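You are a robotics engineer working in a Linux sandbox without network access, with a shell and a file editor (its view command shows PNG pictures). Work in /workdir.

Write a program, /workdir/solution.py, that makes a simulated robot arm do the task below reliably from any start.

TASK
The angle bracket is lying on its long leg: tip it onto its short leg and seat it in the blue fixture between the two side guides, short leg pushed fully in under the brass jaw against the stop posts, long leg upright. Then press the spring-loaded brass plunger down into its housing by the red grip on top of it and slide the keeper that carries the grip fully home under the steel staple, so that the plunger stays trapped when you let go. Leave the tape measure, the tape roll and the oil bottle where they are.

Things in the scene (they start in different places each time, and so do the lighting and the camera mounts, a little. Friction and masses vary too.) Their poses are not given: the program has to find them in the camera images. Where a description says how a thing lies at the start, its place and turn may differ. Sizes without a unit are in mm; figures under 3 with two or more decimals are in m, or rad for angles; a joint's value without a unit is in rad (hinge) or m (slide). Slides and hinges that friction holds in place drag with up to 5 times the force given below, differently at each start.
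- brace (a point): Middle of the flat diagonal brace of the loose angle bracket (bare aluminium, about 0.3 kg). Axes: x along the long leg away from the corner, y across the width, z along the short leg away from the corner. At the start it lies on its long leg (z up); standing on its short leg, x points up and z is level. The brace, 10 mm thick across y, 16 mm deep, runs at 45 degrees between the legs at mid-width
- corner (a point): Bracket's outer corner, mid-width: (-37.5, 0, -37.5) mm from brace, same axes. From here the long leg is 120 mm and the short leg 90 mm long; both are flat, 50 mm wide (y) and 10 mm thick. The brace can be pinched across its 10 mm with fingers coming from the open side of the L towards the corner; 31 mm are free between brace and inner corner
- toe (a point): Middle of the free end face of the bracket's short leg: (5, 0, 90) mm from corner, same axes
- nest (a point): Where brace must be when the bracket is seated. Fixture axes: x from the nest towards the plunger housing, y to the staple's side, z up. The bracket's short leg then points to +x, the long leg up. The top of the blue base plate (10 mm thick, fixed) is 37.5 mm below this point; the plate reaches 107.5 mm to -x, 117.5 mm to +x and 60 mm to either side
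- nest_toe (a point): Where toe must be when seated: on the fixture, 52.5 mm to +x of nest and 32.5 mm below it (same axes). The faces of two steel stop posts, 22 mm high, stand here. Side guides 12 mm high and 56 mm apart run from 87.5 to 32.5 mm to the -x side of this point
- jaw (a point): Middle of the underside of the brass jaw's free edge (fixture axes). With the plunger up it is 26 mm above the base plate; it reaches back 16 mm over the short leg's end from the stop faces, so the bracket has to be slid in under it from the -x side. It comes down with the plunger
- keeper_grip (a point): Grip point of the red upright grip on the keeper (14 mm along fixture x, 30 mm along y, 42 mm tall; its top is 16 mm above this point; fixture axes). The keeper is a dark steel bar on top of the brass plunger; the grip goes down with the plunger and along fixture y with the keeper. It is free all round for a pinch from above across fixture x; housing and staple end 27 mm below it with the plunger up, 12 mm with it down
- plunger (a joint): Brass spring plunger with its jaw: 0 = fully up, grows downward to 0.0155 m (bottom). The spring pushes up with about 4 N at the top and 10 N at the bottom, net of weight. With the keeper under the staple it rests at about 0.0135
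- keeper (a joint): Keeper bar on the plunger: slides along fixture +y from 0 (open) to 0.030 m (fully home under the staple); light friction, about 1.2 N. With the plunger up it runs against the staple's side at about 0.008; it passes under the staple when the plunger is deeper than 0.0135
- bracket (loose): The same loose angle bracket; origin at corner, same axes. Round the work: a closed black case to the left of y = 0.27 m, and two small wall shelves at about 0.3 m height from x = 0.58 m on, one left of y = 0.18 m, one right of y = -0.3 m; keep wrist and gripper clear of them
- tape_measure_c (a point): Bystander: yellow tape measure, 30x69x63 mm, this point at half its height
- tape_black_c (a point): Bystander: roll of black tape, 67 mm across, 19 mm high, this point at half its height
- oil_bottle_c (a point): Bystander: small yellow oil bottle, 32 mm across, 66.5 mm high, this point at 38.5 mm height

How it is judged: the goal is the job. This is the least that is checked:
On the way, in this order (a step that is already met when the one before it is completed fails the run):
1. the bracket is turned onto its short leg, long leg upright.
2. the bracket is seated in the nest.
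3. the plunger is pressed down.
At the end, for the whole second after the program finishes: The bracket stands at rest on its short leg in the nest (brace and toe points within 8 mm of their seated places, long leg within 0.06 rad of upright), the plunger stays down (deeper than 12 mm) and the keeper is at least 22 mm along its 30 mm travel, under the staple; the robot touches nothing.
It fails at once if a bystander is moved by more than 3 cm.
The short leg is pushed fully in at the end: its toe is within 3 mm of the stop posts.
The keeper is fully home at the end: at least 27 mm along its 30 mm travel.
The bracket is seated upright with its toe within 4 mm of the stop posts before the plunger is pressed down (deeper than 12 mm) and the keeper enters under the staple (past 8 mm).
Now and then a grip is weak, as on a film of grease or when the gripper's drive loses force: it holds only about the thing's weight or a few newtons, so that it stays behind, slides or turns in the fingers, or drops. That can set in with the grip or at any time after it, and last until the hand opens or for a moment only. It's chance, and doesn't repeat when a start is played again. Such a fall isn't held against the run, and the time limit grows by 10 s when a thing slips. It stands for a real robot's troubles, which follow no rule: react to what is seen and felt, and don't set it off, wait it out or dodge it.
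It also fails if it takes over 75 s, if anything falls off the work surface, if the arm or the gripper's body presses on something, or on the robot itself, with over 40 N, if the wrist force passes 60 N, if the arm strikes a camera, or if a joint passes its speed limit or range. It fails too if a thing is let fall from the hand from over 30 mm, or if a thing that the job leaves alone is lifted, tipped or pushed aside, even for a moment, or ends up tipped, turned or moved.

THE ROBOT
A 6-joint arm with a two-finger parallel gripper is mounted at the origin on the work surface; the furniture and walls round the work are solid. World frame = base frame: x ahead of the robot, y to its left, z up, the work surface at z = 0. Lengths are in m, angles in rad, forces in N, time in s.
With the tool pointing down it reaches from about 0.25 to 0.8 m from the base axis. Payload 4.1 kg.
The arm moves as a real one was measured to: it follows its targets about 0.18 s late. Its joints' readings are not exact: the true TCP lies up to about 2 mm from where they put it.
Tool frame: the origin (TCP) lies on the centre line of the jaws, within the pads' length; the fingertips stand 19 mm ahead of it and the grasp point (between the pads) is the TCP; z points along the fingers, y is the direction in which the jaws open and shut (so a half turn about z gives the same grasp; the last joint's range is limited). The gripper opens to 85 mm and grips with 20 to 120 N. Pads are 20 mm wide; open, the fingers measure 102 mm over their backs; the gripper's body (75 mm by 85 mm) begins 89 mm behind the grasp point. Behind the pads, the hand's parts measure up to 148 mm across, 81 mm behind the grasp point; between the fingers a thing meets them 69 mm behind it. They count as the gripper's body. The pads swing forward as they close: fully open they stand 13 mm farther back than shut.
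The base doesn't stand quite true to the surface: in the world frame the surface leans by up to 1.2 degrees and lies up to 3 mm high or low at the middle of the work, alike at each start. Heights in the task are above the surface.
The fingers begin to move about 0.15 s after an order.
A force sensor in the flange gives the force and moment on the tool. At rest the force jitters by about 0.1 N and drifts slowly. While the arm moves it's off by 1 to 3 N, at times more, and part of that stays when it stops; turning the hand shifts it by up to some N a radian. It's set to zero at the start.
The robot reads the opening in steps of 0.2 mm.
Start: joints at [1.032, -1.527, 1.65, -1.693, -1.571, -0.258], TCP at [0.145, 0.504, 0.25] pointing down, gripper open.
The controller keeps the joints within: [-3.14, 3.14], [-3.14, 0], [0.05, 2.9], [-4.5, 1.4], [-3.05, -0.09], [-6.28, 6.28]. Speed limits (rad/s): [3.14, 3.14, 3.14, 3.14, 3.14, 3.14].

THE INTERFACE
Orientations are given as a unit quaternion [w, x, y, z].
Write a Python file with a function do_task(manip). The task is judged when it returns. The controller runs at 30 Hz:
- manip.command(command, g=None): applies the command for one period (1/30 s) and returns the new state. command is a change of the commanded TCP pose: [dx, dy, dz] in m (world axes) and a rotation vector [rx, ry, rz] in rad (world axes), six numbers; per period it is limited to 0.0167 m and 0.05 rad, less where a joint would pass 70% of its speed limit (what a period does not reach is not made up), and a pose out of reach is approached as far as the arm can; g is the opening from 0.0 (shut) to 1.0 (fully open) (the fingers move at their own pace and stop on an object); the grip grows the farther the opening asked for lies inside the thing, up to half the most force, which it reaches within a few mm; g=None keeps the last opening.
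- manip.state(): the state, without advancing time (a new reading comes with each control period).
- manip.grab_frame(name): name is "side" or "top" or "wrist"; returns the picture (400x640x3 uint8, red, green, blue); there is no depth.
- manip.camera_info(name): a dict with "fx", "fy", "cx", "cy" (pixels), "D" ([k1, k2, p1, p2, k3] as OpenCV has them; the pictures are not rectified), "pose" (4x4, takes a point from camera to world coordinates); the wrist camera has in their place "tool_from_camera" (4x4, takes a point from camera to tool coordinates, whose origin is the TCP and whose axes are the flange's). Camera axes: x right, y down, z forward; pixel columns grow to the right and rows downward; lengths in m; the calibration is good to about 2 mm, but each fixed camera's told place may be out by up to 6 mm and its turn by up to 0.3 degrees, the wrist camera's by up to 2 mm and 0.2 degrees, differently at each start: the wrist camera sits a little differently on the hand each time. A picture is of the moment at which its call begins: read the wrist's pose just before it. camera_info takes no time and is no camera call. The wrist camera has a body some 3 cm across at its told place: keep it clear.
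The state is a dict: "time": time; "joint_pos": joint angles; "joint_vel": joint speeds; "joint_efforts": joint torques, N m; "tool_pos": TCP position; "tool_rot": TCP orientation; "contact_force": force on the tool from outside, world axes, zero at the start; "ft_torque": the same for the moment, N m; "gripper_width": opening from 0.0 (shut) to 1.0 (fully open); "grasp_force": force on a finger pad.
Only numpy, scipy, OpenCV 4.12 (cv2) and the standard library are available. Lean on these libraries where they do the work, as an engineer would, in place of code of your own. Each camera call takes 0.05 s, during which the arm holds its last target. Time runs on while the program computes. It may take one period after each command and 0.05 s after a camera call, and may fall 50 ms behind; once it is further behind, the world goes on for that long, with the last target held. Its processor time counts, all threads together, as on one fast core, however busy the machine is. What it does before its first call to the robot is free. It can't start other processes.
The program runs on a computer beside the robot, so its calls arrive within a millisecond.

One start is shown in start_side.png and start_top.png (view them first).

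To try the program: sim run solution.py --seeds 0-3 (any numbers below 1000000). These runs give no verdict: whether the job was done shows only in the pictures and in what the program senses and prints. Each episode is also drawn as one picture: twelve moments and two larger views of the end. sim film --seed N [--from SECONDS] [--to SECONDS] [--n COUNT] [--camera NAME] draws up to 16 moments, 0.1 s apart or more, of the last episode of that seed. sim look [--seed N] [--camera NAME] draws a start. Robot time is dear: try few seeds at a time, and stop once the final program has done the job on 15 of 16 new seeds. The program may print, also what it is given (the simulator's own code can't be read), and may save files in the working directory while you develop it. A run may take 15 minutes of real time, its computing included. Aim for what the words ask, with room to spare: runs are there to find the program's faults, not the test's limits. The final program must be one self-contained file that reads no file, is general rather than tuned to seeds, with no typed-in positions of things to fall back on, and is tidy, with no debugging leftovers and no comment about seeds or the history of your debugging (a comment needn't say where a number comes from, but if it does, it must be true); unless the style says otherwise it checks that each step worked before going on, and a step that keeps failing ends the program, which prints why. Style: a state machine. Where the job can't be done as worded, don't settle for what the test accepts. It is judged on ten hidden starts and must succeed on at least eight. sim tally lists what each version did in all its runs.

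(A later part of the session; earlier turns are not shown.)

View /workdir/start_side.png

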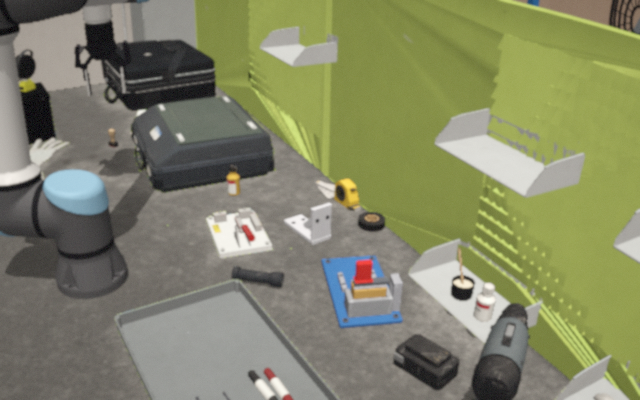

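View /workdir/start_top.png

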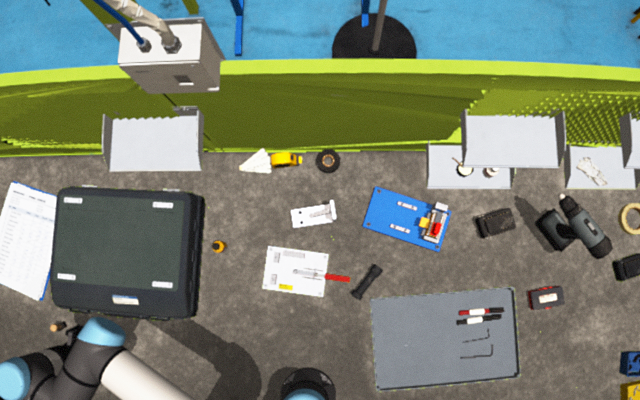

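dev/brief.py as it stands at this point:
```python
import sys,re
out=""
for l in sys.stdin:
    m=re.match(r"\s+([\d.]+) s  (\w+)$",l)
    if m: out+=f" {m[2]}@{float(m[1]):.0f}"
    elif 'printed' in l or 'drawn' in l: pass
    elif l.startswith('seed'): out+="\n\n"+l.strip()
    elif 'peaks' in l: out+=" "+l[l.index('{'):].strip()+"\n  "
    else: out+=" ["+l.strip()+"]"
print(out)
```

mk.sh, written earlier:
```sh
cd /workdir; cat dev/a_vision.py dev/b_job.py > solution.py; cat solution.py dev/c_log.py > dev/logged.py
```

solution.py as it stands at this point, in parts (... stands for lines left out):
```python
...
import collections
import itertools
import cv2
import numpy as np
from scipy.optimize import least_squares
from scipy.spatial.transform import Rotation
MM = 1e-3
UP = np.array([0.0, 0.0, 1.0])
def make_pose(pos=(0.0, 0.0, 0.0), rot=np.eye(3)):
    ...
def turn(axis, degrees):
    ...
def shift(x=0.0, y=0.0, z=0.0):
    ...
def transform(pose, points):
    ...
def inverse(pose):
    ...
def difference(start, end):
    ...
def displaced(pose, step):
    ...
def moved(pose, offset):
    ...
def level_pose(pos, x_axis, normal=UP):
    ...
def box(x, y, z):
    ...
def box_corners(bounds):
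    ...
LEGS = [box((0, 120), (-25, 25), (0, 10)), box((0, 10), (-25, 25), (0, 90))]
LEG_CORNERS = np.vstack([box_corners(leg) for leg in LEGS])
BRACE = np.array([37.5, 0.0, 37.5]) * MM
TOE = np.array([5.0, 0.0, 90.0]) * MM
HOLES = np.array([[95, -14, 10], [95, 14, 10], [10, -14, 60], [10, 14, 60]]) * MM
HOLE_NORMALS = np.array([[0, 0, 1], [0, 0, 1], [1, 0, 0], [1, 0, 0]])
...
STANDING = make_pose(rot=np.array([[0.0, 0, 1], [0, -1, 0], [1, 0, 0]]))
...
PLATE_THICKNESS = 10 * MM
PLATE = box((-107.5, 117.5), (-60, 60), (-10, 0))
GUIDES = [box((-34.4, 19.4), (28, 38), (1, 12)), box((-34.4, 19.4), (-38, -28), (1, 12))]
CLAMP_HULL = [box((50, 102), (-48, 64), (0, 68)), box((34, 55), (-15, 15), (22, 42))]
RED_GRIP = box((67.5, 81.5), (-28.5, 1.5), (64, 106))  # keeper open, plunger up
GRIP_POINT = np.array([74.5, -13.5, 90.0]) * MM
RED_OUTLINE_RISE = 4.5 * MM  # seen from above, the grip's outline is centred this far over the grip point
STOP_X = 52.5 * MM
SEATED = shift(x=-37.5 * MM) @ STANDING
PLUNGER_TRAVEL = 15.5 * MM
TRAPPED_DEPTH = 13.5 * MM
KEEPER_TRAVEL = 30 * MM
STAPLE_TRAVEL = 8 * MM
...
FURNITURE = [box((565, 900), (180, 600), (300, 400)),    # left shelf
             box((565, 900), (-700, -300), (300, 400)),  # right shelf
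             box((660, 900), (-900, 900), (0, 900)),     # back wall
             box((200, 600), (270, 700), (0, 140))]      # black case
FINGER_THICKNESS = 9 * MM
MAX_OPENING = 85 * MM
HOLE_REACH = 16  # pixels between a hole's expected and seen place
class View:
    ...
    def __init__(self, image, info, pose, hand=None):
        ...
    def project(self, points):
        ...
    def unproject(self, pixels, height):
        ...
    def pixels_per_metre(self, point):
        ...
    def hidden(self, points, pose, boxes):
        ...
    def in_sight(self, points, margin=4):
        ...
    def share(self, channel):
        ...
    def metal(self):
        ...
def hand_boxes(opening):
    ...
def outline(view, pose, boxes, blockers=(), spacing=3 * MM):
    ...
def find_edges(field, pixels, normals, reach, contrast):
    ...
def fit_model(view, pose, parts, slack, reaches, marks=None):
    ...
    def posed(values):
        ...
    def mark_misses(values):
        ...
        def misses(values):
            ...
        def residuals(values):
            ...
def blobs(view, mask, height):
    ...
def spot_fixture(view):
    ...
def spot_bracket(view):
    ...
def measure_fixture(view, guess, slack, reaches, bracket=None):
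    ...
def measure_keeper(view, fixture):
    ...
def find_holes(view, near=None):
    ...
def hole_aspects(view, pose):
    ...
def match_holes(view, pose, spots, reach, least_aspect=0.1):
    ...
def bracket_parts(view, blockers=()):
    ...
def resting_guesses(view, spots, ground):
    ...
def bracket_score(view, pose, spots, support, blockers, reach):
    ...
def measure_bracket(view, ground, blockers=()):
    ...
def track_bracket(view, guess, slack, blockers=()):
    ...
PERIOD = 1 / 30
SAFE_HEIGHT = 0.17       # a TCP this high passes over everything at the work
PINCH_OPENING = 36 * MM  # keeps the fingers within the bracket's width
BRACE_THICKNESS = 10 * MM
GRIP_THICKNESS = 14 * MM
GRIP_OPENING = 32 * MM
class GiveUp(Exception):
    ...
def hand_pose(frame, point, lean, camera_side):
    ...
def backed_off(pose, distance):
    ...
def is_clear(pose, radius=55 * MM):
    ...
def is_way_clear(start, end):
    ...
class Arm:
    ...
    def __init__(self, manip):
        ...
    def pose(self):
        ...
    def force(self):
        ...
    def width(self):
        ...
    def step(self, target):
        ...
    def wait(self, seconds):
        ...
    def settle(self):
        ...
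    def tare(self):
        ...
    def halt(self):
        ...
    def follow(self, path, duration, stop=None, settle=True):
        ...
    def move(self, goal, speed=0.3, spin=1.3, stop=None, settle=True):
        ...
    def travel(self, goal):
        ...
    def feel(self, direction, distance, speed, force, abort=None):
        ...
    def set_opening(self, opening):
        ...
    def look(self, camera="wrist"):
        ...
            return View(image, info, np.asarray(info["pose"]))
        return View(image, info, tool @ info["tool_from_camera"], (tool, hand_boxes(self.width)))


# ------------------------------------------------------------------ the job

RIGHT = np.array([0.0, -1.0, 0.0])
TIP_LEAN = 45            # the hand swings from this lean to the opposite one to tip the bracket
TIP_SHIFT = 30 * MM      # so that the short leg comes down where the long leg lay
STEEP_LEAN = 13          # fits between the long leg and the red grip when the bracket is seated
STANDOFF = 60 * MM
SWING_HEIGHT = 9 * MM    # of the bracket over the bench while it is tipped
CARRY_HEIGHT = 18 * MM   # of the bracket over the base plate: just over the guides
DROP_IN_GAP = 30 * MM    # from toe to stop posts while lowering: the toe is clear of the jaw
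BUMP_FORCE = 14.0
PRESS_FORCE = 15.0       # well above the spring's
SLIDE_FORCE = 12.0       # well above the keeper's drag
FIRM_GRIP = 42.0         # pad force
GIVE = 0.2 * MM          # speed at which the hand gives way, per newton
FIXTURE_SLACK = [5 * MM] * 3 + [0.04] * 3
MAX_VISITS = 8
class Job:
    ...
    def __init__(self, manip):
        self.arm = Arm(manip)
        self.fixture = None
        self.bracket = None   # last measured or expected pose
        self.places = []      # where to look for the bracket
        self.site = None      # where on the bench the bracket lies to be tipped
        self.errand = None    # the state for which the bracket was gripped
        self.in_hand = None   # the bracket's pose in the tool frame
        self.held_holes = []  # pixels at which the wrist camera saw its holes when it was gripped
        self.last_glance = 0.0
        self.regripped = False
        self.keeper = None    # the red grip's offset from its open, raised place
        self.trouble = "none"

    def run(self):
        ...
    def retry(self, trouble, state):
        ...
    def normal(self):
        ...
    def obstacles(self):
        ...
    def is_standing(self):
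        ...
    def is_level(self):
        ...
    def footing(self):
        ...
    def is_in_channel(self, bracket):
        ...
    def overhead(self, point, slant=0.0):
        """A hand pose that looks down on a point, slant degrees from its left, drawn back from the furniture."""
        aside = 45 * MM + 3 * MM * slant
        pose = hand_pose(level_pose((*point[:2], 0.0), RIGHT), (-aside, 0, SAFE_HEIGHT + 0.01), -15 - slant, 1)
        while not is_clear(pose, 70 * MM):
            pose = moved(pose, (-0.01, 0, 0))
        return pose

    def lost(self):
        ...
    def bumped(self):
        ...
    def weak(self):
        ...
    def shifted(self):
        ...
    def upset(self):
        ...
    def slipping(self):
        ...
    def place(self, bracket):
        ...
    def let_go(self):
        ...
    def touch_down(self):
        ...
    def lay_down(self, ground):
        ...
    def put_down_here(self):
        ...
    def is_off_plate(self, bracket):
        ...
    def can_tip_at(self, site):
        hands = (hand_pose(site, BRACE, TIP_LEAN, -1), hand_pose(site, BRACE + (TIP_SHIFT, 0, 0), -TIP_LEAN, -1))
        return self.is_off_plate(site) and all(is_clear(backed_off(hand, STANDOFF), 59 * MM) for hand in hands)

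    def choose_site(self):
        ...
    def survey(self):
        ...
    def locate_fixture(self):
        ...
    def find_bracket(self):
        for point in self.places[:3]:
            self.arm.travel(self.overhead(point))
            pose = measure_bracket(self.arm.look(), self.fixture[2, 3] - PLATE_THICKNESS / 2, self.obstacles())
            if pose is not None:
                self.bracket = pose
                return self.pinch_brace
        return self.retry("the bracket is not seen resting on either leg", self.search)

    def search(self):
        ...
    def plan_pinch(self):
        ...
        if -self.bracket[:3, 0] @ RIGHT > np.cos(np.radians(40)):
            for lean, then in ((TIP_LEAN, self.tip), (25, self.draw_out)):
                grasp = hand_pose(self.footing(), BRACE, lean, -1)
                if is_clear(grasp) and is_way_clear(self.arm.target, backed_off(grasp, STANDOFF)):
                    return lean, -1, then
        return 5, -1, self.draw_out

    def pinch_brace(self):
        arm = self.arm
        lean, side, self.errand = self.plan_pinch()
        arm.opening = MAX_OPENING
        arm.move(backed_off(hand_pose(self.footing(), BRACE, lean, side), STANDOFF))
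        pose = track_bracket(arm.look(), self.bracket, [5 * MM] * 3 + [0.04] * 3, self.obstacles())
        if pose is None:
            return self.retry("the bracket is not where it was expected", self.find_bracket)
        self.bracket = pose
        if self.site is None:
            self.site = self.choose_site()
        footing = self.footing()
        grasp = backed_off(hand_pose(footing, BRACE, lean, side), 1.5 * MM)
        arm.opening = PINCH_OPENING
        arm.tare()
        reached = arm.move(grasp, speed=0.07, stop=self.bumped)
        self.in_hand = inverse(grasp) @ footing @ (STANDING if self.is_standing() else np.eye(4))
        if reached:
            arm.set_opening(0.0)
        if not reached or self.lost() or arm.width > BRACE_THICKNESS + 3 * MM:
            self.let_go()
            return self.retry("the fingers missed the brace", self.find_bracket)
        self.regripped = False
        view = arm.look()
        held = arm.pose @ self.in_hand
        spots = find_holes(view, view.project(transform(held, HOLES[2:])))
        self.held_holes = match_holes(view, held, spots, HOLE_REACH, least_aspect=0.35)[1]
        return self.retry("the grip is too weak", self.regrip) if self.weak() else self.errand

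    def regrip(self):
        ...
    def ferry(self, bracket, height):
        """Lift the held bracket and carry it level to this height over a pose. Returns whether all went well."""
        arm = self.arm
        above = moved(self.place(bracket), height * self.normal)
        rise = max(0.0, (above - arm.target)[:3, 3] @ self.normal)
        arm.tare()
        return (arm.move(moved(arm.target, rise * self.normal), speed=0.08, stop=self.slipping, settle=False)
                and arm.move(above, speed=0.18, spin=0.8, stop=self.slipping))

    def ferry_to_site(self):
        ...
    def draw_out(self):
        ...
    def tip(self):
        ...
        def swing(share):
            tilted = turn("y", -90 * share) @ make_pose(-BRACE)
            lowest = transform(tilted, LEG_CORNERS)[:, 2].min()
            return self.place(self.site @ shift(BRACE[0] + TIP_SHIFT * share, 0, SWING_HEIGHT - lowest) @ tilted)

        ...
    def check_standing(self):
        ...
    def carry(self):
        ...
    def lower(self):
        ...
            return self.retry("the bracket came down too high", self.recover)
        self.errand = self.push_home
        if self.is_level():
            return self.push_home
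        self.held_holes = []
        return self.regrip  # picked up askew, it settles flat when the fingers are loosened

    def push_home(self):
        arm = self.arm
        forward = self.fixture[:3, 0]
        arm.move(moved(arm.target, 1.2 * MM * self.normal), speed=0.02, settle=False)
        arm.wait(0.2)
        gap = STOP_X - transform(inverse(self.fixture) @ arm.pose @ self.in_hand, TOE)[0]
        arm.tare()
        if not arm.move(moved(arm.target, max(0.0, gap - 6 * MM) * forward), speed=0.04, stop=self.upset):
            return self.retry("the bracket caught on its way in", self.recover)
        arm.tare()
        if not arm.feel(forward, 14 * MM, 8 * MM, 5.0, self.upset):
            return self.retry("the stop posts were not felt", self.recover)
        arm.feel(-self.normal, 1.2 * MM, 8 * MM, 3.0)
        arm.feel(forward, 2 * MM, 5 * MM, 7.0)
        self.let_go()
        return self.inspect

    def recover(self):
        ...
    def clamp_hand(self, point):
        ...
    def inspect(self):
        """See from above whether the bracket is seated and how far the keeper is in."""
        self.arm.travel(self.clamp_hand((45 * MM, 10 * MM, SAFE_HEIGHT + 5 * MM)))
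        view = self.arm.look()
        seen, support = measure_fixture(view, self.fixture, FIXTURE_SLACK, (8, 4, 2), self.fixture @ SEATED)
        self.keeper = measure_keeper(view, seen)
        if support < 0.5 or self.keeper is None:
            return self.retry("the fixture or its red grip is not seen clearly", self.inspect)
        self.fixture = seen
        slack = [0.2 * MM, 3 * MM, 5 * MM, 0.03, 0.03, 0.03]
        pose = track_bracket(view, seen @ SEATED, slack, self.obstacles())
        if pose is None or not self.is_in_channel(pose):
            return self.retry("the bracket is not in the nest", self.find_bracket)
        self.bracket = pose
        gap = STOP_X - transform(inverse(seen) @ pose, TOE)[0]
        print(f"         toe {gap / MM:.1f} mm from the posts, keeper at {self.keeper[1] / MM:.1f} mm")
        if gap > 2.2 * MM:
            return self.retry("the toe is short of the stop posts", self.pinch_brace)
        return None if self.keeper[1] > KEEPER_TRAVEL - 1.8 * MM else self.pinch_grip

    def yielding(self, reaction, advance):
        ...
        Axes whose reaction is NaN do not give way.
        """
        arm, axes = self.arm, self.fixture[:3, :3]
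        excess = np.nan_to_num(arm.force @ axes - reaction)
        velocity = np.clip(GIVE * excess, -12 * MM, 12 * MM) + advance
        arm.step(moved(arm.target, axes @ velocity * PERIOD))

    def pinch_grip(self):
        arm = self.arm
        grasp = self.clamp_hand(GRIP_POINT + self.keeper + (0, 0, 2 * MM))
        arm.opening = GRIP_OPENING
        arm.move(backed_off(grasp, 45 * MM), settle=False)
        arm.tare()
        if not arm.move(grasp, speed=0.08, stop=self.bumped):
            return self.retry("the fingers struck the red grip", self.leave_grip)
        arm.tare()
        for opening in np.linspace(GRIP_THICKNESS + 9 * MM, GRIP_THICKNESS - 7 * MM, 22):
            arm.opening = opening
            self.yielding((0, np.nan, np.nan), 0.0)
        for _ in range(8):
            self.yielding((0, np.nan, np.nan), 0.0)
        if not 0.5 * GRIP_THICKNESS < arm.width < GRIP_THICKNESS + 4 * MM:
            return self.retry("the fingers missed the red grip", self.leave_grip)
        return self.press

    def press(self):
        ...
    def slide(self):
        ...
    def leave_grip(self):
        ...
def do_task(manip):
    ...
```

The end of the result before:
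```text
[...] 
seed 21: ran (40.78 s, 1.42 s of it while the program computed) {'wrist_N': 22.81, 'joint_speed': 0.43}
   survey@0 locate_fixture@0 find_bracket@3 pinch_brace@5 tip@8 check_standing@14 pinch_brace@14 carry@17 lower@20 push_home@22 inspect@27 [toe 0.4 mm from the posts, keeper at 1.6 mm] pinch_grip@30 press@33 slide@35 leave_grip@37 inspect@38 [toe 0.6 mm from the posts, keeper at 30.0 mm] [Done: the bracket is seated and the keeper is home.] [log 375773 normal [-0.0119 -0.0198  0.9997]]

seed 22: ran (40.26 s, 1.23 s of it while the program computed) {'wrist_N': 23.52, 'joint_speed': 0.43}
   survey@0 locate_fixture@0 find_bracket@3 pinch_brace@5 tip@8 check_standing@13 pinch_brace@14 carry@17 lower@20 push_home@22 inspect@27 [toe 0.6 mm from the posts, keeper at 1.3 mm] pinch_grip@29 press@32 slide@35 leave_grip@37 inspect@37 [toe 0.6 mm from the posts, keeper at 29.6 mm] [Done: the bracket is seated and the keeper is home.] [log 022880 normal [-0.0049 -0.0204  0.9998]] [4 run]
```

```bash
cd /workdir; awk 'length>110{print FILENAME":"NR": "length}' solution.py; for w in $(grep -oE "^[A-Z_]+ =" solution.py | tr -d ' ='; grep -oE "def \w+" solution.py | cut -c5-); do n=$(grep -cw $w solution.py); [ $n -lt 2 ] && echo unused $w; done; sed -n '1,/^# -* the job/p' solution.py
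```

```text
solution.py:276: 111
solution.py:439: 112
solution.py:705: 113
solution.py:707: 111
solution.py:775: 113
solution.py:776: 111
solution.py:814: 111
solution.py:881: 113
solution.py:911: 113
unused pixels_per_metre
unused do_task
"""Tip the angle bracket, seat it in the fixture, and lock the plunger with the keeper.

The job is a state machine (class Job). Things are found roughly in the top camera and
measured by fitting box models to wrist pictures; contacts are made under force guard.
Poses are 4x4 matrices in the world frame; lengths are in m.
"""
import collections
import itertools

import cv2
import numpy as np
from scipy.optimize import least_squares
from scipy.spatial.transform import Rotation

MM = 1e-3
UP = np.array([0.0, 0.0, 1.0])


# ------------------------------------------------------------------ geometry

def make_pose(pos=(0.0, 0.0, 0.0), rot=np.eye(3)):
    pose = np.eye(4)
    pose[:3, :3] = rot
    pose[:3, 3] = pos
    return pose


def turn(axis, degrees):
    return make_pose(rot=Rotation.from_euler(axis, degrees, degrees=True).as_matrix())


def shift(x=0.0, y=0.0, z=0.0):
    return make_pose((x, y, z))


def transform(pose, points):
    return np.asarray(points) @ pose[:3, :3].T + pose[:3, 3]


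def inverse(pose):
    return make_pose(-pose[:3, :3].T @ pose[:3, 3], pose[:3, :3].T)


def difference(start, end):
    """Translation and rotation vector, in world axes, that take start to end."""
    rotvec = Rotation.from_matrix(end[:3, :3] @ start[:3, :3].T).as_rotvec()
    return np.r_[end[:3, 3] - start[:3, 3], rotvec]


def displaced(pose, step):
    return make_pose(pose[:3, 3] + step[:3], Rotation.from_rotvec(step[3:]).as_matrix() @ pose[:3, :3])


def moved(pose, offset):
    return make_pose(pose[:3, 3] + offset, pose[:3, :3])


def level_pose(pos, x_axis, normal=UP):
    """A frame with z along normal and x as near to x_axis as can be."""
    y_axis = np.cross(normal, x_axis)
    y_axis /= np.linalg.norm(y_axis)
    return make_pose(pos, np.column_stack([np.cross(y_axis, normal), y_axis, normal]))


def box(x, y, z):
    """Low and high corner of a box, from its three ranges in mm."""
    return np.array([x, y, z], float).T * MM


def box_corners(bounds):
    return np.array(list(itertools.product(*bounds.T)))


# ------------------------------------------------------------------ the things

# Bracket frame: origin at the outer corner, x along the long leg, z along the short leg.
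LEGS = [box((0, 120), (-25, 25), (0, 10)), box((0, 10), (-25, 25), (0, 90))]
LEG_CORNERS = np.vstack([box_corners(leg) for leg in LEGS])
BRACE = np.array([37.5, 0.0, 37.5]) * MM
TOE = np.array([5.0, 0.0, 90.0]) * MM
HOLES = np.array([[95, -14, 10], [95, 14, 10], [10, -14, 60], [10, 14, 60]]) * MM
HOLE_NORMALS = np.array([[0, 0, 1], [0, 0, 1], [1, 0, 0], [1, 0, 0]])
# The bracket on its short leg, in a level frame at its corner with x towards the toe.
STANDING = make_pose(rot=np.array([[0.0, 0, 1], [0, -1, 0], [1, 0, 0]]))

# Fixture frame: origin on top of the base plate under the nest point, x towards the housing.
PLATE_THICKNESS = 10 * MM
PLATE = box((-107.5, 117.5), (-60, 60), (-10, 0))
GUIDES = [box((-34.4, 19.4), (28, 38), (1, 12)), box((-34.4, 19.4), (-38, -28), (1, 12))]
CLAMP_HULL = [box((50, 102), (-48, 64), (0, 68)), box((34, 55), (-15, 15), (22, 42))]
RED_GRIP = box((67.5, 81.5), (-28.5, 1.5), (64, 106))  # keeper open, plunger up
GRIP_POINT = np.array([74.5, -13.5, 90.0]) * MM
RED_OUTLINE_RISE = 4.5 * MM  # seen from above, the grip's outline is centred this far over the grip point
STOP_X = 52.5 * MM
SEATED = shift(x=-37.5 * MM) @ STANDING
PLUNGER_TRAVEL = 15.5 * MM
TRAPPED_DEPTH = 13.5 * MM
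KEEPER_TRAVEL = 30 * MM
STAPLE_TRAVEL = 8 * MM

# Furniture for the wrist to keep clear of (world frame), drawn a little large.
FURNITURE = [box((565, 900), (180, 600), (300, 400)),    # left shelf
             box((565, 900), (-700, -300), (300, 400)),  # right shelf
             box((660, 900), (-900, 900), (0, 900)),     # back wall
             box((200, 600), (270, 700), (0, 140))]      # black case

FINGER_THICKNESS = 9 * MM
MAX_OPENING = 85 * MM


# ------------------------------------------------------------------ vision

HOLE_REACH = 16  # pixels between a hole's expected and seen place


class View:
    """One picture, with the camera's model and pose."""

    def __init__(self, image, info, pose, hand=None):
        self.image = image
        self.pose = pose
        self.eye = pose[:3, 3]
        self.matrix = np.array([[info["fx"], 0, info["cx"]], [0, info["fy"], info["cy"]], [0, 0, 1.0]])
        self.distortion = np.asarray(info["D"], float)
        self.hand = hand

    def project(self, points):
        local = transform(inverse(self.pose), points).reshape(-1, 3)
        zero = np.zeros(3)
        return cv2.projectPoints(local, zero, zero, self.matrix, self.distortion)[0].reshape(-1, 2)

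    def unproject(self, pixels, height):
        """Where the rays through the pixels meet the level plane at this height."""
        pixels = np.asarray(pixels, float).reshape(-1, 1, 2)
        flat = cv2.undistortPoints(pixels, self.matrix, self.distortion).reshape(-1, 2)
        rays = np.c_[flat, np.ones(len(flat))] @ self.pose[:3, :3].T
        return self.eye + rays * (height - self.eye[2]) / rays[:, 2:]

    def pixels_per_metre(self, point):
        return self.matrix[0, 0] / transform(inverse(self.pose), point)[2]

    def hidden(self, points, pose, boxes):
        """Which world points lie behind one of the boxes, which are given in the frame pose."""
        eye = transform(inverse(pose), self.eye)
        rays = transform(inverse(pose), points) - eye + 1e-12
        behind = np.zeros(len(points), bool)
        for bounds in boxes:
            crossings = (bounds[:, None, :] - eye) / rays
            enter, leave = crossings.min(0).max(1), crossings.max(0).min(1)
            behind |= (enter < leave) & (enter > 0) & (enter < 0.995)
        return behind

    def in_sight(self, points, margin=4):
        pixels = self.project(points)
        size = np.array(self.image.shape[1::-1])
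        seen = np.all((pixels > margin) & (pixels < size - margin), axis=1)
        if self.hand is not None:
            seen &= ~self.hidden(points, *self.hand)
        return seen

    def share(self, channel):
        """How far one colour exceeds the other two, which shadows change little (about 0 to 255)."""
        rgb = self.image.astype(np.float32)
        others = np.delete(rgb, channel, axis=2).max(axis=2)
        return 255 * (rgb[..., channel] - others) / (rgb[..., channel] + 20)

    def metal(self):
        """The red channel, in which aluminium is brighter than both bench and blue plate."""
        return self.image[..., 0].astype(np.float32)


def hand_boxes(opening):
    """Generous boxes round the fingers and their links, in the tool frame."""
    inner = 0.5 * opening / MM - 2
    outer = inner + 4 + FINGER_THICKNESS / MM
    boxes = []
    for side in (-1, 1):
        boxes.append(box((-14, 14), sorted((side * inner, side * outer)), (-30, 21)))
        boxes.append(box((-22, 22), sorted((side * min(inner, 26), side * 76)), (-95, -24)))
    return boxes


def outline(view, pose, boxes, blockers=(), spacing=3 * MM):
    """Visible points on the boxes' silhouettes (model frame), and outward normals in the picture."""
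    eye = transform(inverse(pose), view.eye)
    points, tangents, inwards = [], [], []
    for bounds in boxes:
        facing = np.array([eye < bounds[0], eye > bounds[1]])
        for axis, i, j in itertools.product(range(3), (0, 1), (0, 1)):
            a, b = (axis + 1) % 3, (axis + 2) % 3
            if facing[i, a] == facing[j, b]:
                continue
            along = np.arange(bounds[0, axis] + spacing, bounds[1, axis] - 0.7 * spacing, spacing)
            edge = np.empty((len(along), 3))
            edge[:, axis], edge[:, a], edge[:, b] = along, bounds[i, a], bounds[j, b]
            points.append(edge)
            tangents.append(edge + np.eye(3)[axis] * MM)
            inwards.append(edge + 0.02 * (bounds.mean(0) - edge))
    points, tangents, inwards = (np.vstack(v) for v in (points, tangents, inwards))
    world = transform(pose, points)
    pixels = view.project(world)
    normals = (view.project(transform(pose, tangents)) - pixels) @ [[0, 1], [-1, 0]]
    normals /= np.linalg.norm(normals, axis=1, keepdims=True) + 1e-9
    normals *= -np.sign(np.sum(normals * (view.project(transform(pose, inwards)) - pixels), axis=1))[:, None]
    seen = view.in_sight(world)
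    for frame, hull in blockers:
        seen &= ~view.hidden(world, frame, hull)
    return points[seen], normals[seen]


def find_edges(field, pixels, normals, reach, contrast):
    """Along each normal, the offset of the steepest step in field, and whether it is steep enough.

    The field should drop outwards; a rise, as from a shaded part to the lit bench, counts for less.
    """
    if not len(pixels):
        return np.zeros(0), np.zeros(0, bool)
    steps = np.arange(-reach - 1, reach + 1.1, 0.5)
    grid = (pixels[:, None, :] + steps[None, :, None] * normals[:, None, :]).astype(np.float32)
    profile = cv2.remap(field, grid, None, cv2.INTER_LINEAR, borderMode=cv2.BORDER_REPLICATE)
    drop = profile[:, :-3] - profile[:, 3:]
    drop = np.maximum(drop, -0.6 * drop)
    best = np.argmax(drop[:, 1:-1], axis=1) + 1
    before, peak, after = (drop[np.arange(len(drop)), best + k] for k in (-1, 0, 1))
    fraction = np.clip(0.5 * (after - before) / np.maximum(2 * peak - before - after, 1e-3), -1, 1)
    found = (peak > contrast) & (peak >= before) & (peak >= after)
    return steps[best] + 0.75 + 0.5 * fraction, found


def fit_model(view, pose, parts, slack, reaches, marks=None):
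    """Refine a pose so that the model's outline, and its marks, fall on what the picture shows.

    parts: (field, contrast, boxes, blockers) each; field is higher inside the boxes than round them.
    slack: how far the pose may be expected to move along and about its own axes.
    marks: (model points, pixels) to be matched as well.
    Returns the pose and the share of the visible outline that the picture confirms.
    """
    start, slack, params, support = pose, np.asarray(slack), np.zeros(6), 0.0

    def posed(values):
        return start @ displaced(np.eye(4), values * slack)

    def mark_misses(values):
        return (view.project(transform(posed(values), marks[0])) - marks[1]).ravel()

    if marks is not None:
        params = least_squares(lambda values: np.r_[2 * mark_misses(values), values], params, max_nfev=8).x
    for reach in reaches:
        pose = posed(params)
        points, normals, targets, total = [], [], [], 0
        for field, contrast, boxes, blockers in parts:
            frames = [(pose if frame is None else frame, hull) for frame, hull in blockers]
            pts, nrm = outline(view, pose, boxes, frames)
            if not len(pts):
                continue
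            pixels = view.project(transform(pose, pts))
            offsets, found = find_edges(field, pixels, nrm, reach, contrast)
            points.append(pts[found])
            normals.append(nrm[found])
            targets.append((pixels + offsets[:, None] * nrm)[found])
            total += len(pts)
        if sum(map(len, points)) < 8:
            return pose, 0.0
        points, normals, targets = (np.vstack(v) for v in (points, normals, targets))

        scale = max(0.6, reach / 4)

        def misses(values):
            return np.sum((view.project(transform(posed(values), points)) - targets) * normals, axis=1)

        def residuals(values):
            errors = [misses(values)]
            if marks is not None:
                errors += [mark_misses(values)] * 10
            errors = np.concatenate(errors)
            return np.r_[errors / np.hypot(1, errors / scale), values]  # outliers saturate, the prior does not

        params = least_squares(residuals, params, max_nfev=8).x
        support = np.sum(np.abs(misses(params)) < 1.2) / total
    return posed(params), support


def blobs(view, mask, height):
    """For each blob: centre, direction of the long side, length and width, laid on a level plane."""
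    contours = cv2.findContours(mask.astype(np.uint8), cv2.RETR_EXTERNAL, cv2.CHAIN_APPROX_NONE)[0]
    for contour in contours:
        if len(contour) < 12:
            continue
        flat = view.unproject(contour, height)[:, :2].astype(np.float32)
        corners = cv2.boxPoints(cv2.minAreaRect(flat / MM)) * MM
        short, long = sorted((corners[1] - corners[0], corners[2] - corners[1]), key=np.linalg.norm)
        length = np.linalg.norm(long)
        yield np.r_[corners.mean(0), height], np.r_[long / length, 0], length, np.linalg.norm(short)


def spot_fixture(view):
    """Rough fixture pose in the top view: a blue plate of the right size with the red grip on it."""
    reds = [blob[0] for blob in blobs(view, view.share(0) > 120, GRIP_POINT[2] + PLATE_THICKNESS)]
    best, best_miss = None, 30 * MM
    for centre, axis, length, width in blobs(view, view.share(2) > 60, PLATE_THICKNESS):
        if abs(length - 0.225) > 0.035 or abs(width - 0.12) > 0.025:
            continue
        for sign, red in itertools.product((-1, 1), reds):
            pose = level_pose(centre, sign * axis) @ shift(x=-PLATE.mean(0)[0])
            miss = np.linalg.norm(transform(pose, GRIP_POINT) - red)
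            if miss < best_miss:
                best, best_miss = pose, miss
    return best


def spot_bracket(view):
    """Places in the top view with a bright grey thing of the bracket's size, the likeliest first."""
    grey = cv2.GaussianBlur(view.image, (3, 3), 0).min(axis=2)
    places = []
    for level in (190, 160, 130):
        for centre, _, length, width in blobs(view, grey > level, 20 * MM):
            misfit = np.hypot(length - 0.125, width - 0.056)
            reachable = 0.3 < np.linalg.norm(centre) < 0.7 and centre[0] > 0.25
            if misfit < 0.035 and reachable:
                places.append((misfit, centre))
    distinct = []
    for _, centre in sorted(places, key=lambda place: place[0]):
        if all(np.linalg.norm(centre - other) > 0.05 for other in distinct):
            distinct.append(centre)
    return distinct


def measure_fixture(view, guess, slack, reaches, bracket=None):
    """Fit the base plate's and the guides' outlines. Returns the pose and its support."""
    blue = view.share(2)
    blockers = [(None, CLAMP_HULL + [RED_GRIP + [[-4 * MM], [4 * MM]]])]
    if bracket is not None:
        blockers.append((bracket, [leg + [[-3 * MM], [3 * MM]] for leg in LEGS]))
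    parts = [(blue, 22, [PLATE], blockers), (-blue, 22, GUIDES, blockers)]
    return fit_model(view, guess, parts, slack, reaches)


def measure_keeper(view, fixture):
    """The red grip's offset from its open, raised place (fixture axes), or None if it is not seen.

    It can only be far along its travel if it is trapped low under the staple.
    """
    red = view.share(0) > 110
    for depth, most in ((0.0, STAPLE_TRAVEL + 1.5 * MM), (TRAPPED_DEPTH, KEEPER_TRAVEL + 5 * MM)):
        middle = GRIP_POINT + (0, 0, RED_OUTLINE_RISE - depth)
        for centre, _, length, _ in blobs(view, red, transform(fixture, middle)[2]):
            across, travel, _ = transform(inverse(fixture), centre) - middle
            if abs(across) < 8 * MM and -5 * MM < travel < most and 32 * MM < length < 50 * MM:
                return np.array([0.0, travel, -depth])
    return None


def find_holes(view, near=None):
    """Pixel centres of small round spots darker than their ground, anywhere or near some pixels."""
    params = cv2.SimpleBlobDetector_Params()
    params.minThreshold, params.maxThreshold, params.thresholdStep = 24, 180, 9
    params.minRepeatability, params.minDistBetweenBlobs = 2, 4
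    params.minArea, params.maxArea = 18, 450
    params.minConvexity, params.minInertiaRatio = 0.88, 0.06
    low, high = np.zeros(2, int), view.image.shape[1::-1]
    if near is not None:
        low, high = (np.clip(limit, 0, high).astype(int) for limit in (near.min(0) - 36, near.max(0) + 36))
    window = view.image[low[1]:high[1], low[0]:high[0]]
    if not window.size:
        return np.zeros((0, 2))
    grey = cv2.GaussianBlur(cv2.cvtColor(window, cv2.COLOR_RGB2GRAY), (3, 3), 0.7)
    ground = cv2.morphologyEx(grey, cv2.MORPH_CLOSE, np.ones((25, 25), np.uint8))
    spots = np.array([key.pt for key in cv2.SimpleBlobDetector_create(params).detect(grey)]).reshape(-1, 2)
    columns, rows = np.round(spots).astype(int).T
    return spots[grey[rows, columns] < 0.65 * ground[rows, columns]] + low


def hole_aspects(view, pose):
    """For each hole, the cosine between its axis and the line of sight."""
    rays = view.eye - transform(pose, HOLES)
    return np.sum((HOLE_NORMALS @ pose[:3, :3].T) * rays, axis=1) / np.linalg.norm(rays, axis=1)


def match_holes(view, pose, spots, reach, least_aspect=0.1):
    """The bracket's holes that have a spot within reach pixels, and those spots."""
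    if not len(spots):
        return HOLES[:0], spots
    distances = np.linalg.norm(view.project(transform(pose, HOLES))[:, None] - spots[None], axis=2)
    matched = (hole_aspects(view, pose) > least_aspect) & (distances.min(axis=1) < reach)
    return HOLES[matched], spots[distances.argmin(axis=1)[matched]]


def bracket_parts(view, blockers=()):
    """The legs' outlines for fit_model; each leg hides the other, as their joint is no outline."""
    metal = view.metal()
    grown = [leg + [[-1 * MM], [1 * MM]] for leg in LEGS]
    return [(metal, 14, [LEGS[k]], [(None, [grown[1 - k]]), *blockers]) for k in (0, 1)]


def resting_guesses(view, spots, ground):
    """Poses of a bracket resting on either leg at height ground, for each way to read a pair of spots.

    Propped-up poses, as on a guide or the plate's edge, are offered too if all four holes agree.
    """
    props = [turn(axis, degrees) for axis in "xy" for degrees in (-13, 13)]
    for rest, pair in itertools.product((np.eye(4), STANDING), (HOLES[:2], HOLES[2:])):
        model = transform(rest, pair)
        span = model[1] - model[0]
        from_pair = inverse(level_pose(model.mean(0), span)) @ rest
        for first, second in itertools.permutations(view.unproject(spots, ground + model[0, 2]), 2):
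            if abs(np.linalg.norm(second - first) - np.linalg.norm(span)) > 3.5 * MM:
                continue
            frame = level_pose((first + second) / 2, second - first)
            yield frame @ from_pair
            for prop in props:
                if len(match_holes(view, frame @ prop @ from_pair, spots, HOLE_REACH)[0]) == len(HOLES):
                    yield frame @ prop @ from_pair


def bracket_score(view, pose, spots, support, blockers, reach):
    """The outline's support, plus a bonus for each hole seen and less a fine for each one missing."""
    world = transform(pose, HOLES)
    due = (hole_aspects(view, pose) > 0.4) & view.in_sight(world, 8) & ~view.hidden(world, pose, LEGS)
    for frame, hull in blockers:
        due &= ~view.hidden(world, frame, hull)
    seen = len(match_holes(view, pose, spots, reach)[0])
    return support + 0.15 * seen - 0.1 * max(0, due.sum() - seen)


def measure_bracket(view, ground, blockers=()):
    """Find the bracket resting on a leg at about this height. Returns its pose, or None."""
    spots = find_holes(view)
    if len(spots) < 2:
        return None
    parts = bracket_parts(view, blockers)
    ranked = []
    for guess in resting_guesses(view, spots, ground):
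        if view.in_sight(transform(guess, LEG_CORNERS)).mean() < 0.6:
            continue
        marks = match_holes(view, guess, spots, HOLE_REACH)
        points, normals = outline(view, guess, LEGS)
        if len(marks[0]) >= 2:
            found = find_edges(parts[0][0], view.project(transform(guess, points)), normals, 4, 25)[1]
            ranked.append((bracket_score(view, guess, spots, found.mean(), blockers, HOLE_REACH), guess, marks))
    best, best_score = None, 0.9
    slack = [10 * MM] * 3 + [0.05] * 3
    for _, guess, marks in sorted(ranked, key=lambda entry: -entry[0])[:6]:
        pose, support = fit_model(view, guess, parts, slack, (6, 3, 2), marks)
        score = bracket_score(view, pose, spots, support, blockers, 2.0)
        height = transform(pose, LEG_CORNERS)[:, 2].min() - ground
        if score > best_score and abs(height) < 18 * MM:
            best, best_score = pose, score
        if best_score > 1.35:
            break
    return best


def track_bracket(view, guess, slack, blockers=()):
    """Refine a bracket pose that is nearly known. Returns None if the picture disagrees."""
    spots = find_holes(view, view.project(transform(guess, HOLES)))
    marks = match_holes(view, guess, spots, HOLE_REACH)
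    if not len(marks[0]):
        return None
    pose, support = fit_model(view, guess, bracket_parts(view, blockers), slack, (5, 3, 2), marks)
    return pose if bracket_score(view, pose, spots, support, blockers, 2.5) > 0.7 else None


# ------------------------------------------------------------------ motion

PERIOD = 1 / 30
SAFE_HEIGHT = 0.17       # a TCP this high passes over everything at the work
PINCH_OPENING = 36 * MM  # keeps the fingers within the bracket's width
BRACE_THICKNESS = 10 * MM
GRIP_THICKNESS = 14 * MM
GRIP_OPENING = 32 * MM


class GiveUp(Exception):
    """The job cannot go on; the message says why."""


def hand_pose(frame, point, lean, camera_side):
    """The hand pointing down at a point of a level frame, its jaws along the frame's y.

    It leans towards the frame's +x by lean degrees; the camera is on the +x (1) or -x (-1) side.
    """
    down = turn("x", 180) if camera_side > 0 else turn("y", 180)
    return frame @ make_pose(point) @ turn("y", lean) @ down


def backed_off(pose, distance):
    return pose @ shift(z=-distance)


def is_clear(pose, radius=55 * MM):
    """Whether a tube round hand and wrist is clear of the furniture."""
    spine = transform(pose, np.outer(np.linspace(-0.31, -0.1, 8), UP))
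    return all(np.linalg.norm(spine - np.clip(spine, low, high), axis=1).min() > radius
               for low, high in FURNITURE)


def is_way_clear(start, end):
    change = difference(start, end)
    return all(is_clear(displaced(start, share * change)) for share in np.linspace(0, 1, 8))


class Arm:
    """Smooth and force-guarded moves on top of the controller's pose increments."""

    def __init__(self, manip):
        self.manip = manip
        self.state = manip.state()
        self.target = self.pose
        self.opening = MAX_OPENING
        self.zero = np.zeros(3)
        self.recent_forces = collections.deque([self.zero], maxlen=3)

    @property
    def pose(self):
        rotation = Rotation.from_quat(self.state["tool_rot"], scalar_first=True)
        return make_pose(self.state["tool_pos"], rotation.as_matrix())

    @property
    def force(self):
        return np.asarray(self.state["contact_force"]) - self.zero

    @property
    def width(self):
        return self.state["gripper_width"] * MAX_OPENING

    def step(self, target):
        """One control period towards target, within the controller's limits."""
        change = difference(self.target, target)
        change /= max(1.0, np.linalg.norm(change[:3]) / 0.016, np.linalg.norm(change[3:]) / 0.048)
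        self.state = self.manip.command(change, self.opening / MAX_OPENING)
        self.target = displaced(self.target, change)
        self.recent_forces.append(np.array(self.state["contact_force"]))
        if np.linalg.norm(self.target[:3, 3] - self.state["tool_pos"]) > 0.08:
            raise GiveUp("the arm does not follow its orders")

    def wait(self, seconds):
        for _ in range(round(seconds / PERIOD)):
            self.step(self.target)

    def settle(self):
        for _ in range(20):
            self.step(self.target)
            if np.abs(self.state["joint_vel"]).max() < 0.012:
                break

    def tare(self):
        self.zero = np.mean(self.recent_forces, axis=0)

    def halt(self):
        """Take the target back to where the hand is."""
        here = self.pose
        for _ in range(7):
            self.step(here)

    def follow(self, path, duration, stop=None, settle=True):
        """Run along path(0..1) with soft ends. Returns False if stop() cut the move short."""
        count = max(4, int(np.ceil(duration / PERIOD)))
        ticks = np.arange(count) + 0.5
        ramp = min(count / 2, 0.3 / PERIOD)
        progress = np.cumsum(np.minimum(1.0, np.minimum(ticks, count - ticks) / ramp))
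        for share in np.r_[progress / progress[-1], np.ones(5 if settle else 0)]:
            self.step(path(share))
            if stop is not None and stop():
                self.halt()
                return False
        if settle:
            self.settle()
        return True

    def move(self, goal, speed=0.3, spin=1.3, stop=None, settle=True):
        start = self.target
        change = difference(start, goal)
        angle = np.linalg.norm(change[3:])
        base_turn = np.arctan2(goal[1, 3], goal[0, 3]) - np.arctan2(start[1, 3], start[0, 3])
        if angle > 2 and abs(self.state["joint_pos"][5] + base_turn - change[5]) > 4:
            change[3:] *= 1 - 2 * np.pi / angle  # the long way round spares the last joint's range
        cruise = max(np.linalg.norm(change[:3]) / speed, np.linalg.norm(change[3:]) / spin)
        duration = cruise + min(0.3, cruise + 0.1)
        return self.follow(lambda share: displaced(start, share * change), duration, stop, settle)

    def travel(self, goal):
        """Rise clear of the work, then go to a goal that is itself clear of it."""
        rise = SAFE_HEIGHT - self.target[2, 3]
        if rise > 10 * MM:
            self.move(moved(self.target, rise * UP), settle=False)
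        self.opening = MAX_OPENING
        self.move(goal)
        miss = difference(self.pose, goal)
        if np.linalg.norm(miss[:3]) > 1.5 * MM or np.linalg.norm(miss[3:]) > 0.01:
            self.target = self.pose
            self.move(goal)

    def feel(self, direction, distance, speed, force, abort=None):
        """Creep along direction until it pushes back with this force. Returns whether it did."""
        start = self.target
        for along in np.arange(0, distance + 0.25 * speed, speed * PERIOD):
            self.step(moved(start, min(along, distance) * direction))
            touched = -self.force @ direction > force
            if touched or (abort is not None and abort()):
                self.halt()
                return touched
        return False

    def set_opening(self, opening):
        """Order an opening and wait until the fingers have stopped."""
        self.opening = opening
        self.wait(0.25)
        for _ in range(40):
            before = self.width
            self.wait(2 * PERIOD)
            if abs(self.width - before) < 0.3 * MM:
                break

    def look(self, camera="wrist"):
        info = self.manip.camera_info(camera)
        self.state = self.manip.state()
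        tool = self.pose
        image = self.manip.grab_frame(camera)
        if camera != "wrist":
            return View(image, info, np.asarray(info["pose"]))
        return View(image, info, tool @ info["tool_from_camera"], (tool, hand_boxes(self.width)))


# ------------------------------------------------------------------ the job
```

```bash
cd /workdir; python3 - <<'E'
s=open('dev/a_vision.py').read()
def rep(a,b):
    global s
    assert a in s,a
    s=s.replace(a,b)
rep('''    def pixels_per_metre(self, point):
        return self.matrix[0, 0] / transform(inverse(self.pose), point)[2]

''','')
rep('''            return np.r_[errors / np.hypot(1, errors / scale), values]  # outliers saturate, the prior does not
''','''            # Outliers saturate; the pull towards the starting pose does not.
            return np.r_[errors / np.hypot(1, errors / scale), values]
''')
rep('''for v in (points, normals, targets))

        scale''','''for v in (points, normals, targets))
        scale''')
rep('''            ranked.append((bracket_score(view, guess, spots, found.mean(), blockers, HOLE_REACH), guess, marks))
''','''            score = bracket_score(view, guess, spots, found.mean(), blockers, HOLE_REACH)
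            ranked.append((score, guess, marks))
''')
rep("for level in (190, 160, 130)","for level in (220, 190, 160, 130)")
rep('''    parts: (field, contrast, boxes, blockers) each; field is higher inside the boxes than round them.
''','''    parts: (field, contrast, boxes, blockers) each; field is higher inside the boxes than round them;
        blockers are (frame, boxes) that may hide them, frame None being the model's own.
    reaches: how many pixels to search for edges, round by round.
''')
rep("(world frame), drawn a little large.","(world frame).")
open('dev/a_vision.py','w').write(s)
s=open('dev/b_job.py').read()
rep('"""A hand pose that looks down on a point, slant degrees from its left, drawn back from the furniture."""','"""A hand pose, clear of the furniture, that looks down on a point from slant degrees to its left."""')
rep('''        pose = hand_pose(level_pose((*point[:2], 0.0), RIGHT), (-aside, 0, SAFE_HEIGHT + 0.01), -15 - slant, 1)
''','''        frame = level_pose((*point[:2], SAFE_HEIGHT + 10 * MM), RIGHT)
        pose = hand_pose(frame, (-aside, 0, 0), -CAMERA_TILT - slant, 1)
''')
rep("TIP_LEAN = 45 ","CAMERA_TILT = 15         # degrees by which the wrist camera looks in towards the fingers\nTIP_LEAN = 45 ")
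rep('''        hands = (hand_pose(site, BRACE, TIP_LEAN, -1), hand_pose(site, BRACE + (TIP_SHIFT, 0, 0), -TIP_LEAN, -1))
        return self.is_off_plate(site) and all(is_clear(backed_off(hand, STANDOFF), 59 * MM) for hand in hands)
''','''        ends = (hand_pose(site, BRACE, TIP_LEAN, -1),
                hand_pose(site, BRACE + (TIP_SHIFT, 0, 0), -TIP_LEAN, -1))
        return self.is_off_plate(site) and all(is_clear(backed_off(end, STANDOFF), 59 * MM) for end in ends)
''')
rep('''            pose = measure_bracket(self.arm.look(), self.fixture[2, 3] - PLATE_THICKNESS / 2, self.obstacles())
''','''            pose = measure_bracket(self.arm.look(), ground, self.obstacles())
''')
rep('''        for point in self.places[:3]:
''','''        ground = self.fixture[2, 3] - PLATE_THICKNESS / 2
        for point in self.places[:3]:
''')
rep('"""Lift the held bracket and carry it level to this height over a pose. Returns whether all went well."""','"""Lift the held bracket and carry it to this height over a pose. Returns whether all went well."""')
rep('''            return self.place(self.site @ shift(BRACE[0] + TIP_SHIFT * share, 0, SWING_HEIGHT - lowest) @ tilted)
''','''            brace = self.site @ shift(BRACE[0] + TIP_SHIFT * share, 0, SWING_HEIGHT - lowest)
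            return self.place(brace @ tilted)
''')
rep('''        return None if self.keeper[1] > KEEPER_TRAVEL - 1.8 * MM else self.pinch_grip
''','''        keeper_home = self.keeper[1] > KEEPER_TRAVEL - 1.8 * MM
        return None if keeper_home else self.pinch_grip
''')
rep('''        if gap > 2.2 * MM:''','''        if gap > 2.2 * MM:''')
rep('''        self.regripped = False
        self.keeper''','''        self.regripped = False  # since the last look at the bracket
        self.keeper''')
rep('''    def push_home(self):
''','''    def push_home(self):
        """Slide the short leg in just over the plate until the posts are felt, set it down, press again."""
''')
rep('''    def pinch_brace(self):
''','''    def pinch_brace(self):
        """Measure the bracket again from close by and grip its brace."""
''')
rep('''    def pinch_grip(self):
''','''    def pinch_grip(self):
        """Close slowly on the red grip, letting the hand centre itself on it."""
''')
open('dev/b_job.py','w').write(s)
E
sh dev/mk.sh; awk 'length>110' solution.py; python3 - <<'E'
import sys,glob,pickle; sys.path.insert(0,'/workdir')
from solution import *
for f in glob.glob('/workdir/data/start_*'):
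    c=pickle.load(open(f,'rb'))[0]; v=View(c['im'],c,c['pose']); p=spot_bracket(v)[0]; assert spot_fixture(v) is not None and .44<p[0]<.57 and abs(p[1])<.1,p
E
sim run solution.py --seeds 100-107 | python3 dev/brief.py
```

```text


seed 100: ran (39.83 s, 1.33 s of it while the program computed) {'wrist_N': 23.05, 'joint_speed': 0.43}
   survey@0 locate_fixture@0 find_bracket@4 pinch_brace@5 tip@8 check_standing@14 pinch_brace@14 carry@17 lower@20 push_home@22 inspect@27 [toe 0.6 mm from the posts, keeper at 3.9 mm] pinch_grip@29 press@32 slide@34 leave_grip@36 inspect@37 [toe 0.4 mm from the posts, keeper at 29.6 mm] [Done: the bracket is seated and the keeper is home.]

seed 101: ran (40.69 s, 1.38 s of it while the program computed) {'wrist_N': 22.44, 'joint_speed': 0.43}
   survey@0 locate_fixture@0 find_bracket@4 pinch_brace@6 tip@9 check_standing@14 pinch_brace@14 carry@18 lower@21 push_home@23 inspect@28 [toe 0.7 mm from the posts, keeper at 3.1 mm] pinch_grip@30 press@33 slide@35 leave_grip@38 inspect@38 [toe 0.6 mm from the posts, keeper at 29.6 mm] [Done: the bracket is seated and the keeper is home.]

seed 102: ran (46.45 s, 1.12 s of it while the program computed) {'wrist_N': 23.06, 'joint_speed': 0.43}
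   survey@0 locate_fixture@0 find_bracket@4 pinch_brace@5 draw_out@8 pinch_brace@12 tip@15 check_standing@20 pinch_brace@20 carry@24 lower@27 push_home@29 inspect@33 [toe 0.3 mm from the posts, keeper at 3.1 mm] pinch_grip@36 press@39 slide@41 leave_grip@43 inspect@44 [toe 0.4 mm from the posts, keeper at 29.4 mm] [Done: the bracket is seated and the keeper is home.]

seed 103: ran (39.63 s, 1.12 s of it while the program computed) {'wrist_N': 22.06, 'joint_speed': 0.42}
   survey@0 locate_fixture@0 find_bracket@4 pinch_brace@5 tip@9 check_standing@14 pinch_brace@14 carry@17 lower@20 push_home@22 inspect@27 [toe 0.7 mm from the posts, keeper at 4.7 mm] pinch_grip@29 press@32 slide@34 leave_grip@36 inspect@37 [toe 0.5 mm from the posts, keeper at 29.8 mm] [Done: the bracket is seated and the keeper is home.]

seed 104: ran (49.38 s, 0.87 s of it while the program computed) {'wrist_N': 23.21, 'joint_speed': 0.42}
   survey@0 locate_fixture@0 find_bracket@3 pinch_brace@5 tip@8 [the bracket slipped or caught on the way] recover@10 find_bracket@12 pinch_brace@14 tip@17 check_standing@22 pinch_brace@23 carry@26 lower@30 push_home@31 inspect@36 [toe 0.7 mm from the posts, keeper at 1.4 mm] pinch_grip@39 press@42 slide@44 leave_grip@46 inspect@47 [toe 0.7 mm from the posts, keeper at 29.6 mm] [Done: the bracket is seated and the keeper is home.]

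seed 105: ran (39.13 s, 0.57 s of it while the program computed) {'wrist_N': 22.99, 'joint_speed': 0.42}
   survey@0 locate_fixture@0 find_bracket@3 pinch_brace@5 tip@8 check_standing@13 pinch_brace@13 carry@16 lower@19 push_home@21 inspect@26 [toe 0.6 mm from the posts, keeper at 3.2 mm] pinch_grip@29 press@31 slide@34 leave_grip@36 inspect@36 [toe 0.5 mm from the posts, keeper at 29.8 mm] [Done: the bracket is seated and the keeper is home.]

seed 106: ran (46.1 s, 0.52 s of it while the program computed) {'wrist_N': 24.68, 'joint_speed': 0.43}
   survey@0 locate_fixture@0 find_bracket@3 pinch_brace@5 draw_out@8 pinch_brace@12 tip@15 check_standing@20 pinch_brace@20 carry@23 lower@26 push_home@28 inspect@33 [toe 1.0 mm from the posts, keeper at 2.6 mm] pinch_grip@36 press@38 slide@40 leave_grip@43 inspect@43 [toe 0.9 mm from the posts, keeper at 29.6 mm] [Done: the bracket is seated and the keeper is home.]

seed 107: ran (39.97 s, 0.78 s of it while the program computed) {'wrist_N': 24.18, 'joint_speed': 0.43}
   survey@0 locate_fixture@0 find_bracket@3 pinch_brace@5 tip@8 check_standing@13 pinch_brace@14 carry@17 lower@20 push_home@22 inspect@27 [toe 0.7 mm from the posts, keeper at 2.6 mm] pinch_grip@30 press@32 slide@34 leave_grip@37 inspect@37 [toe 0.7 mm from the posts, keeper at 29.7 mm] [Done: the bracket is seated and the keeper is home.] [8 run]
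```

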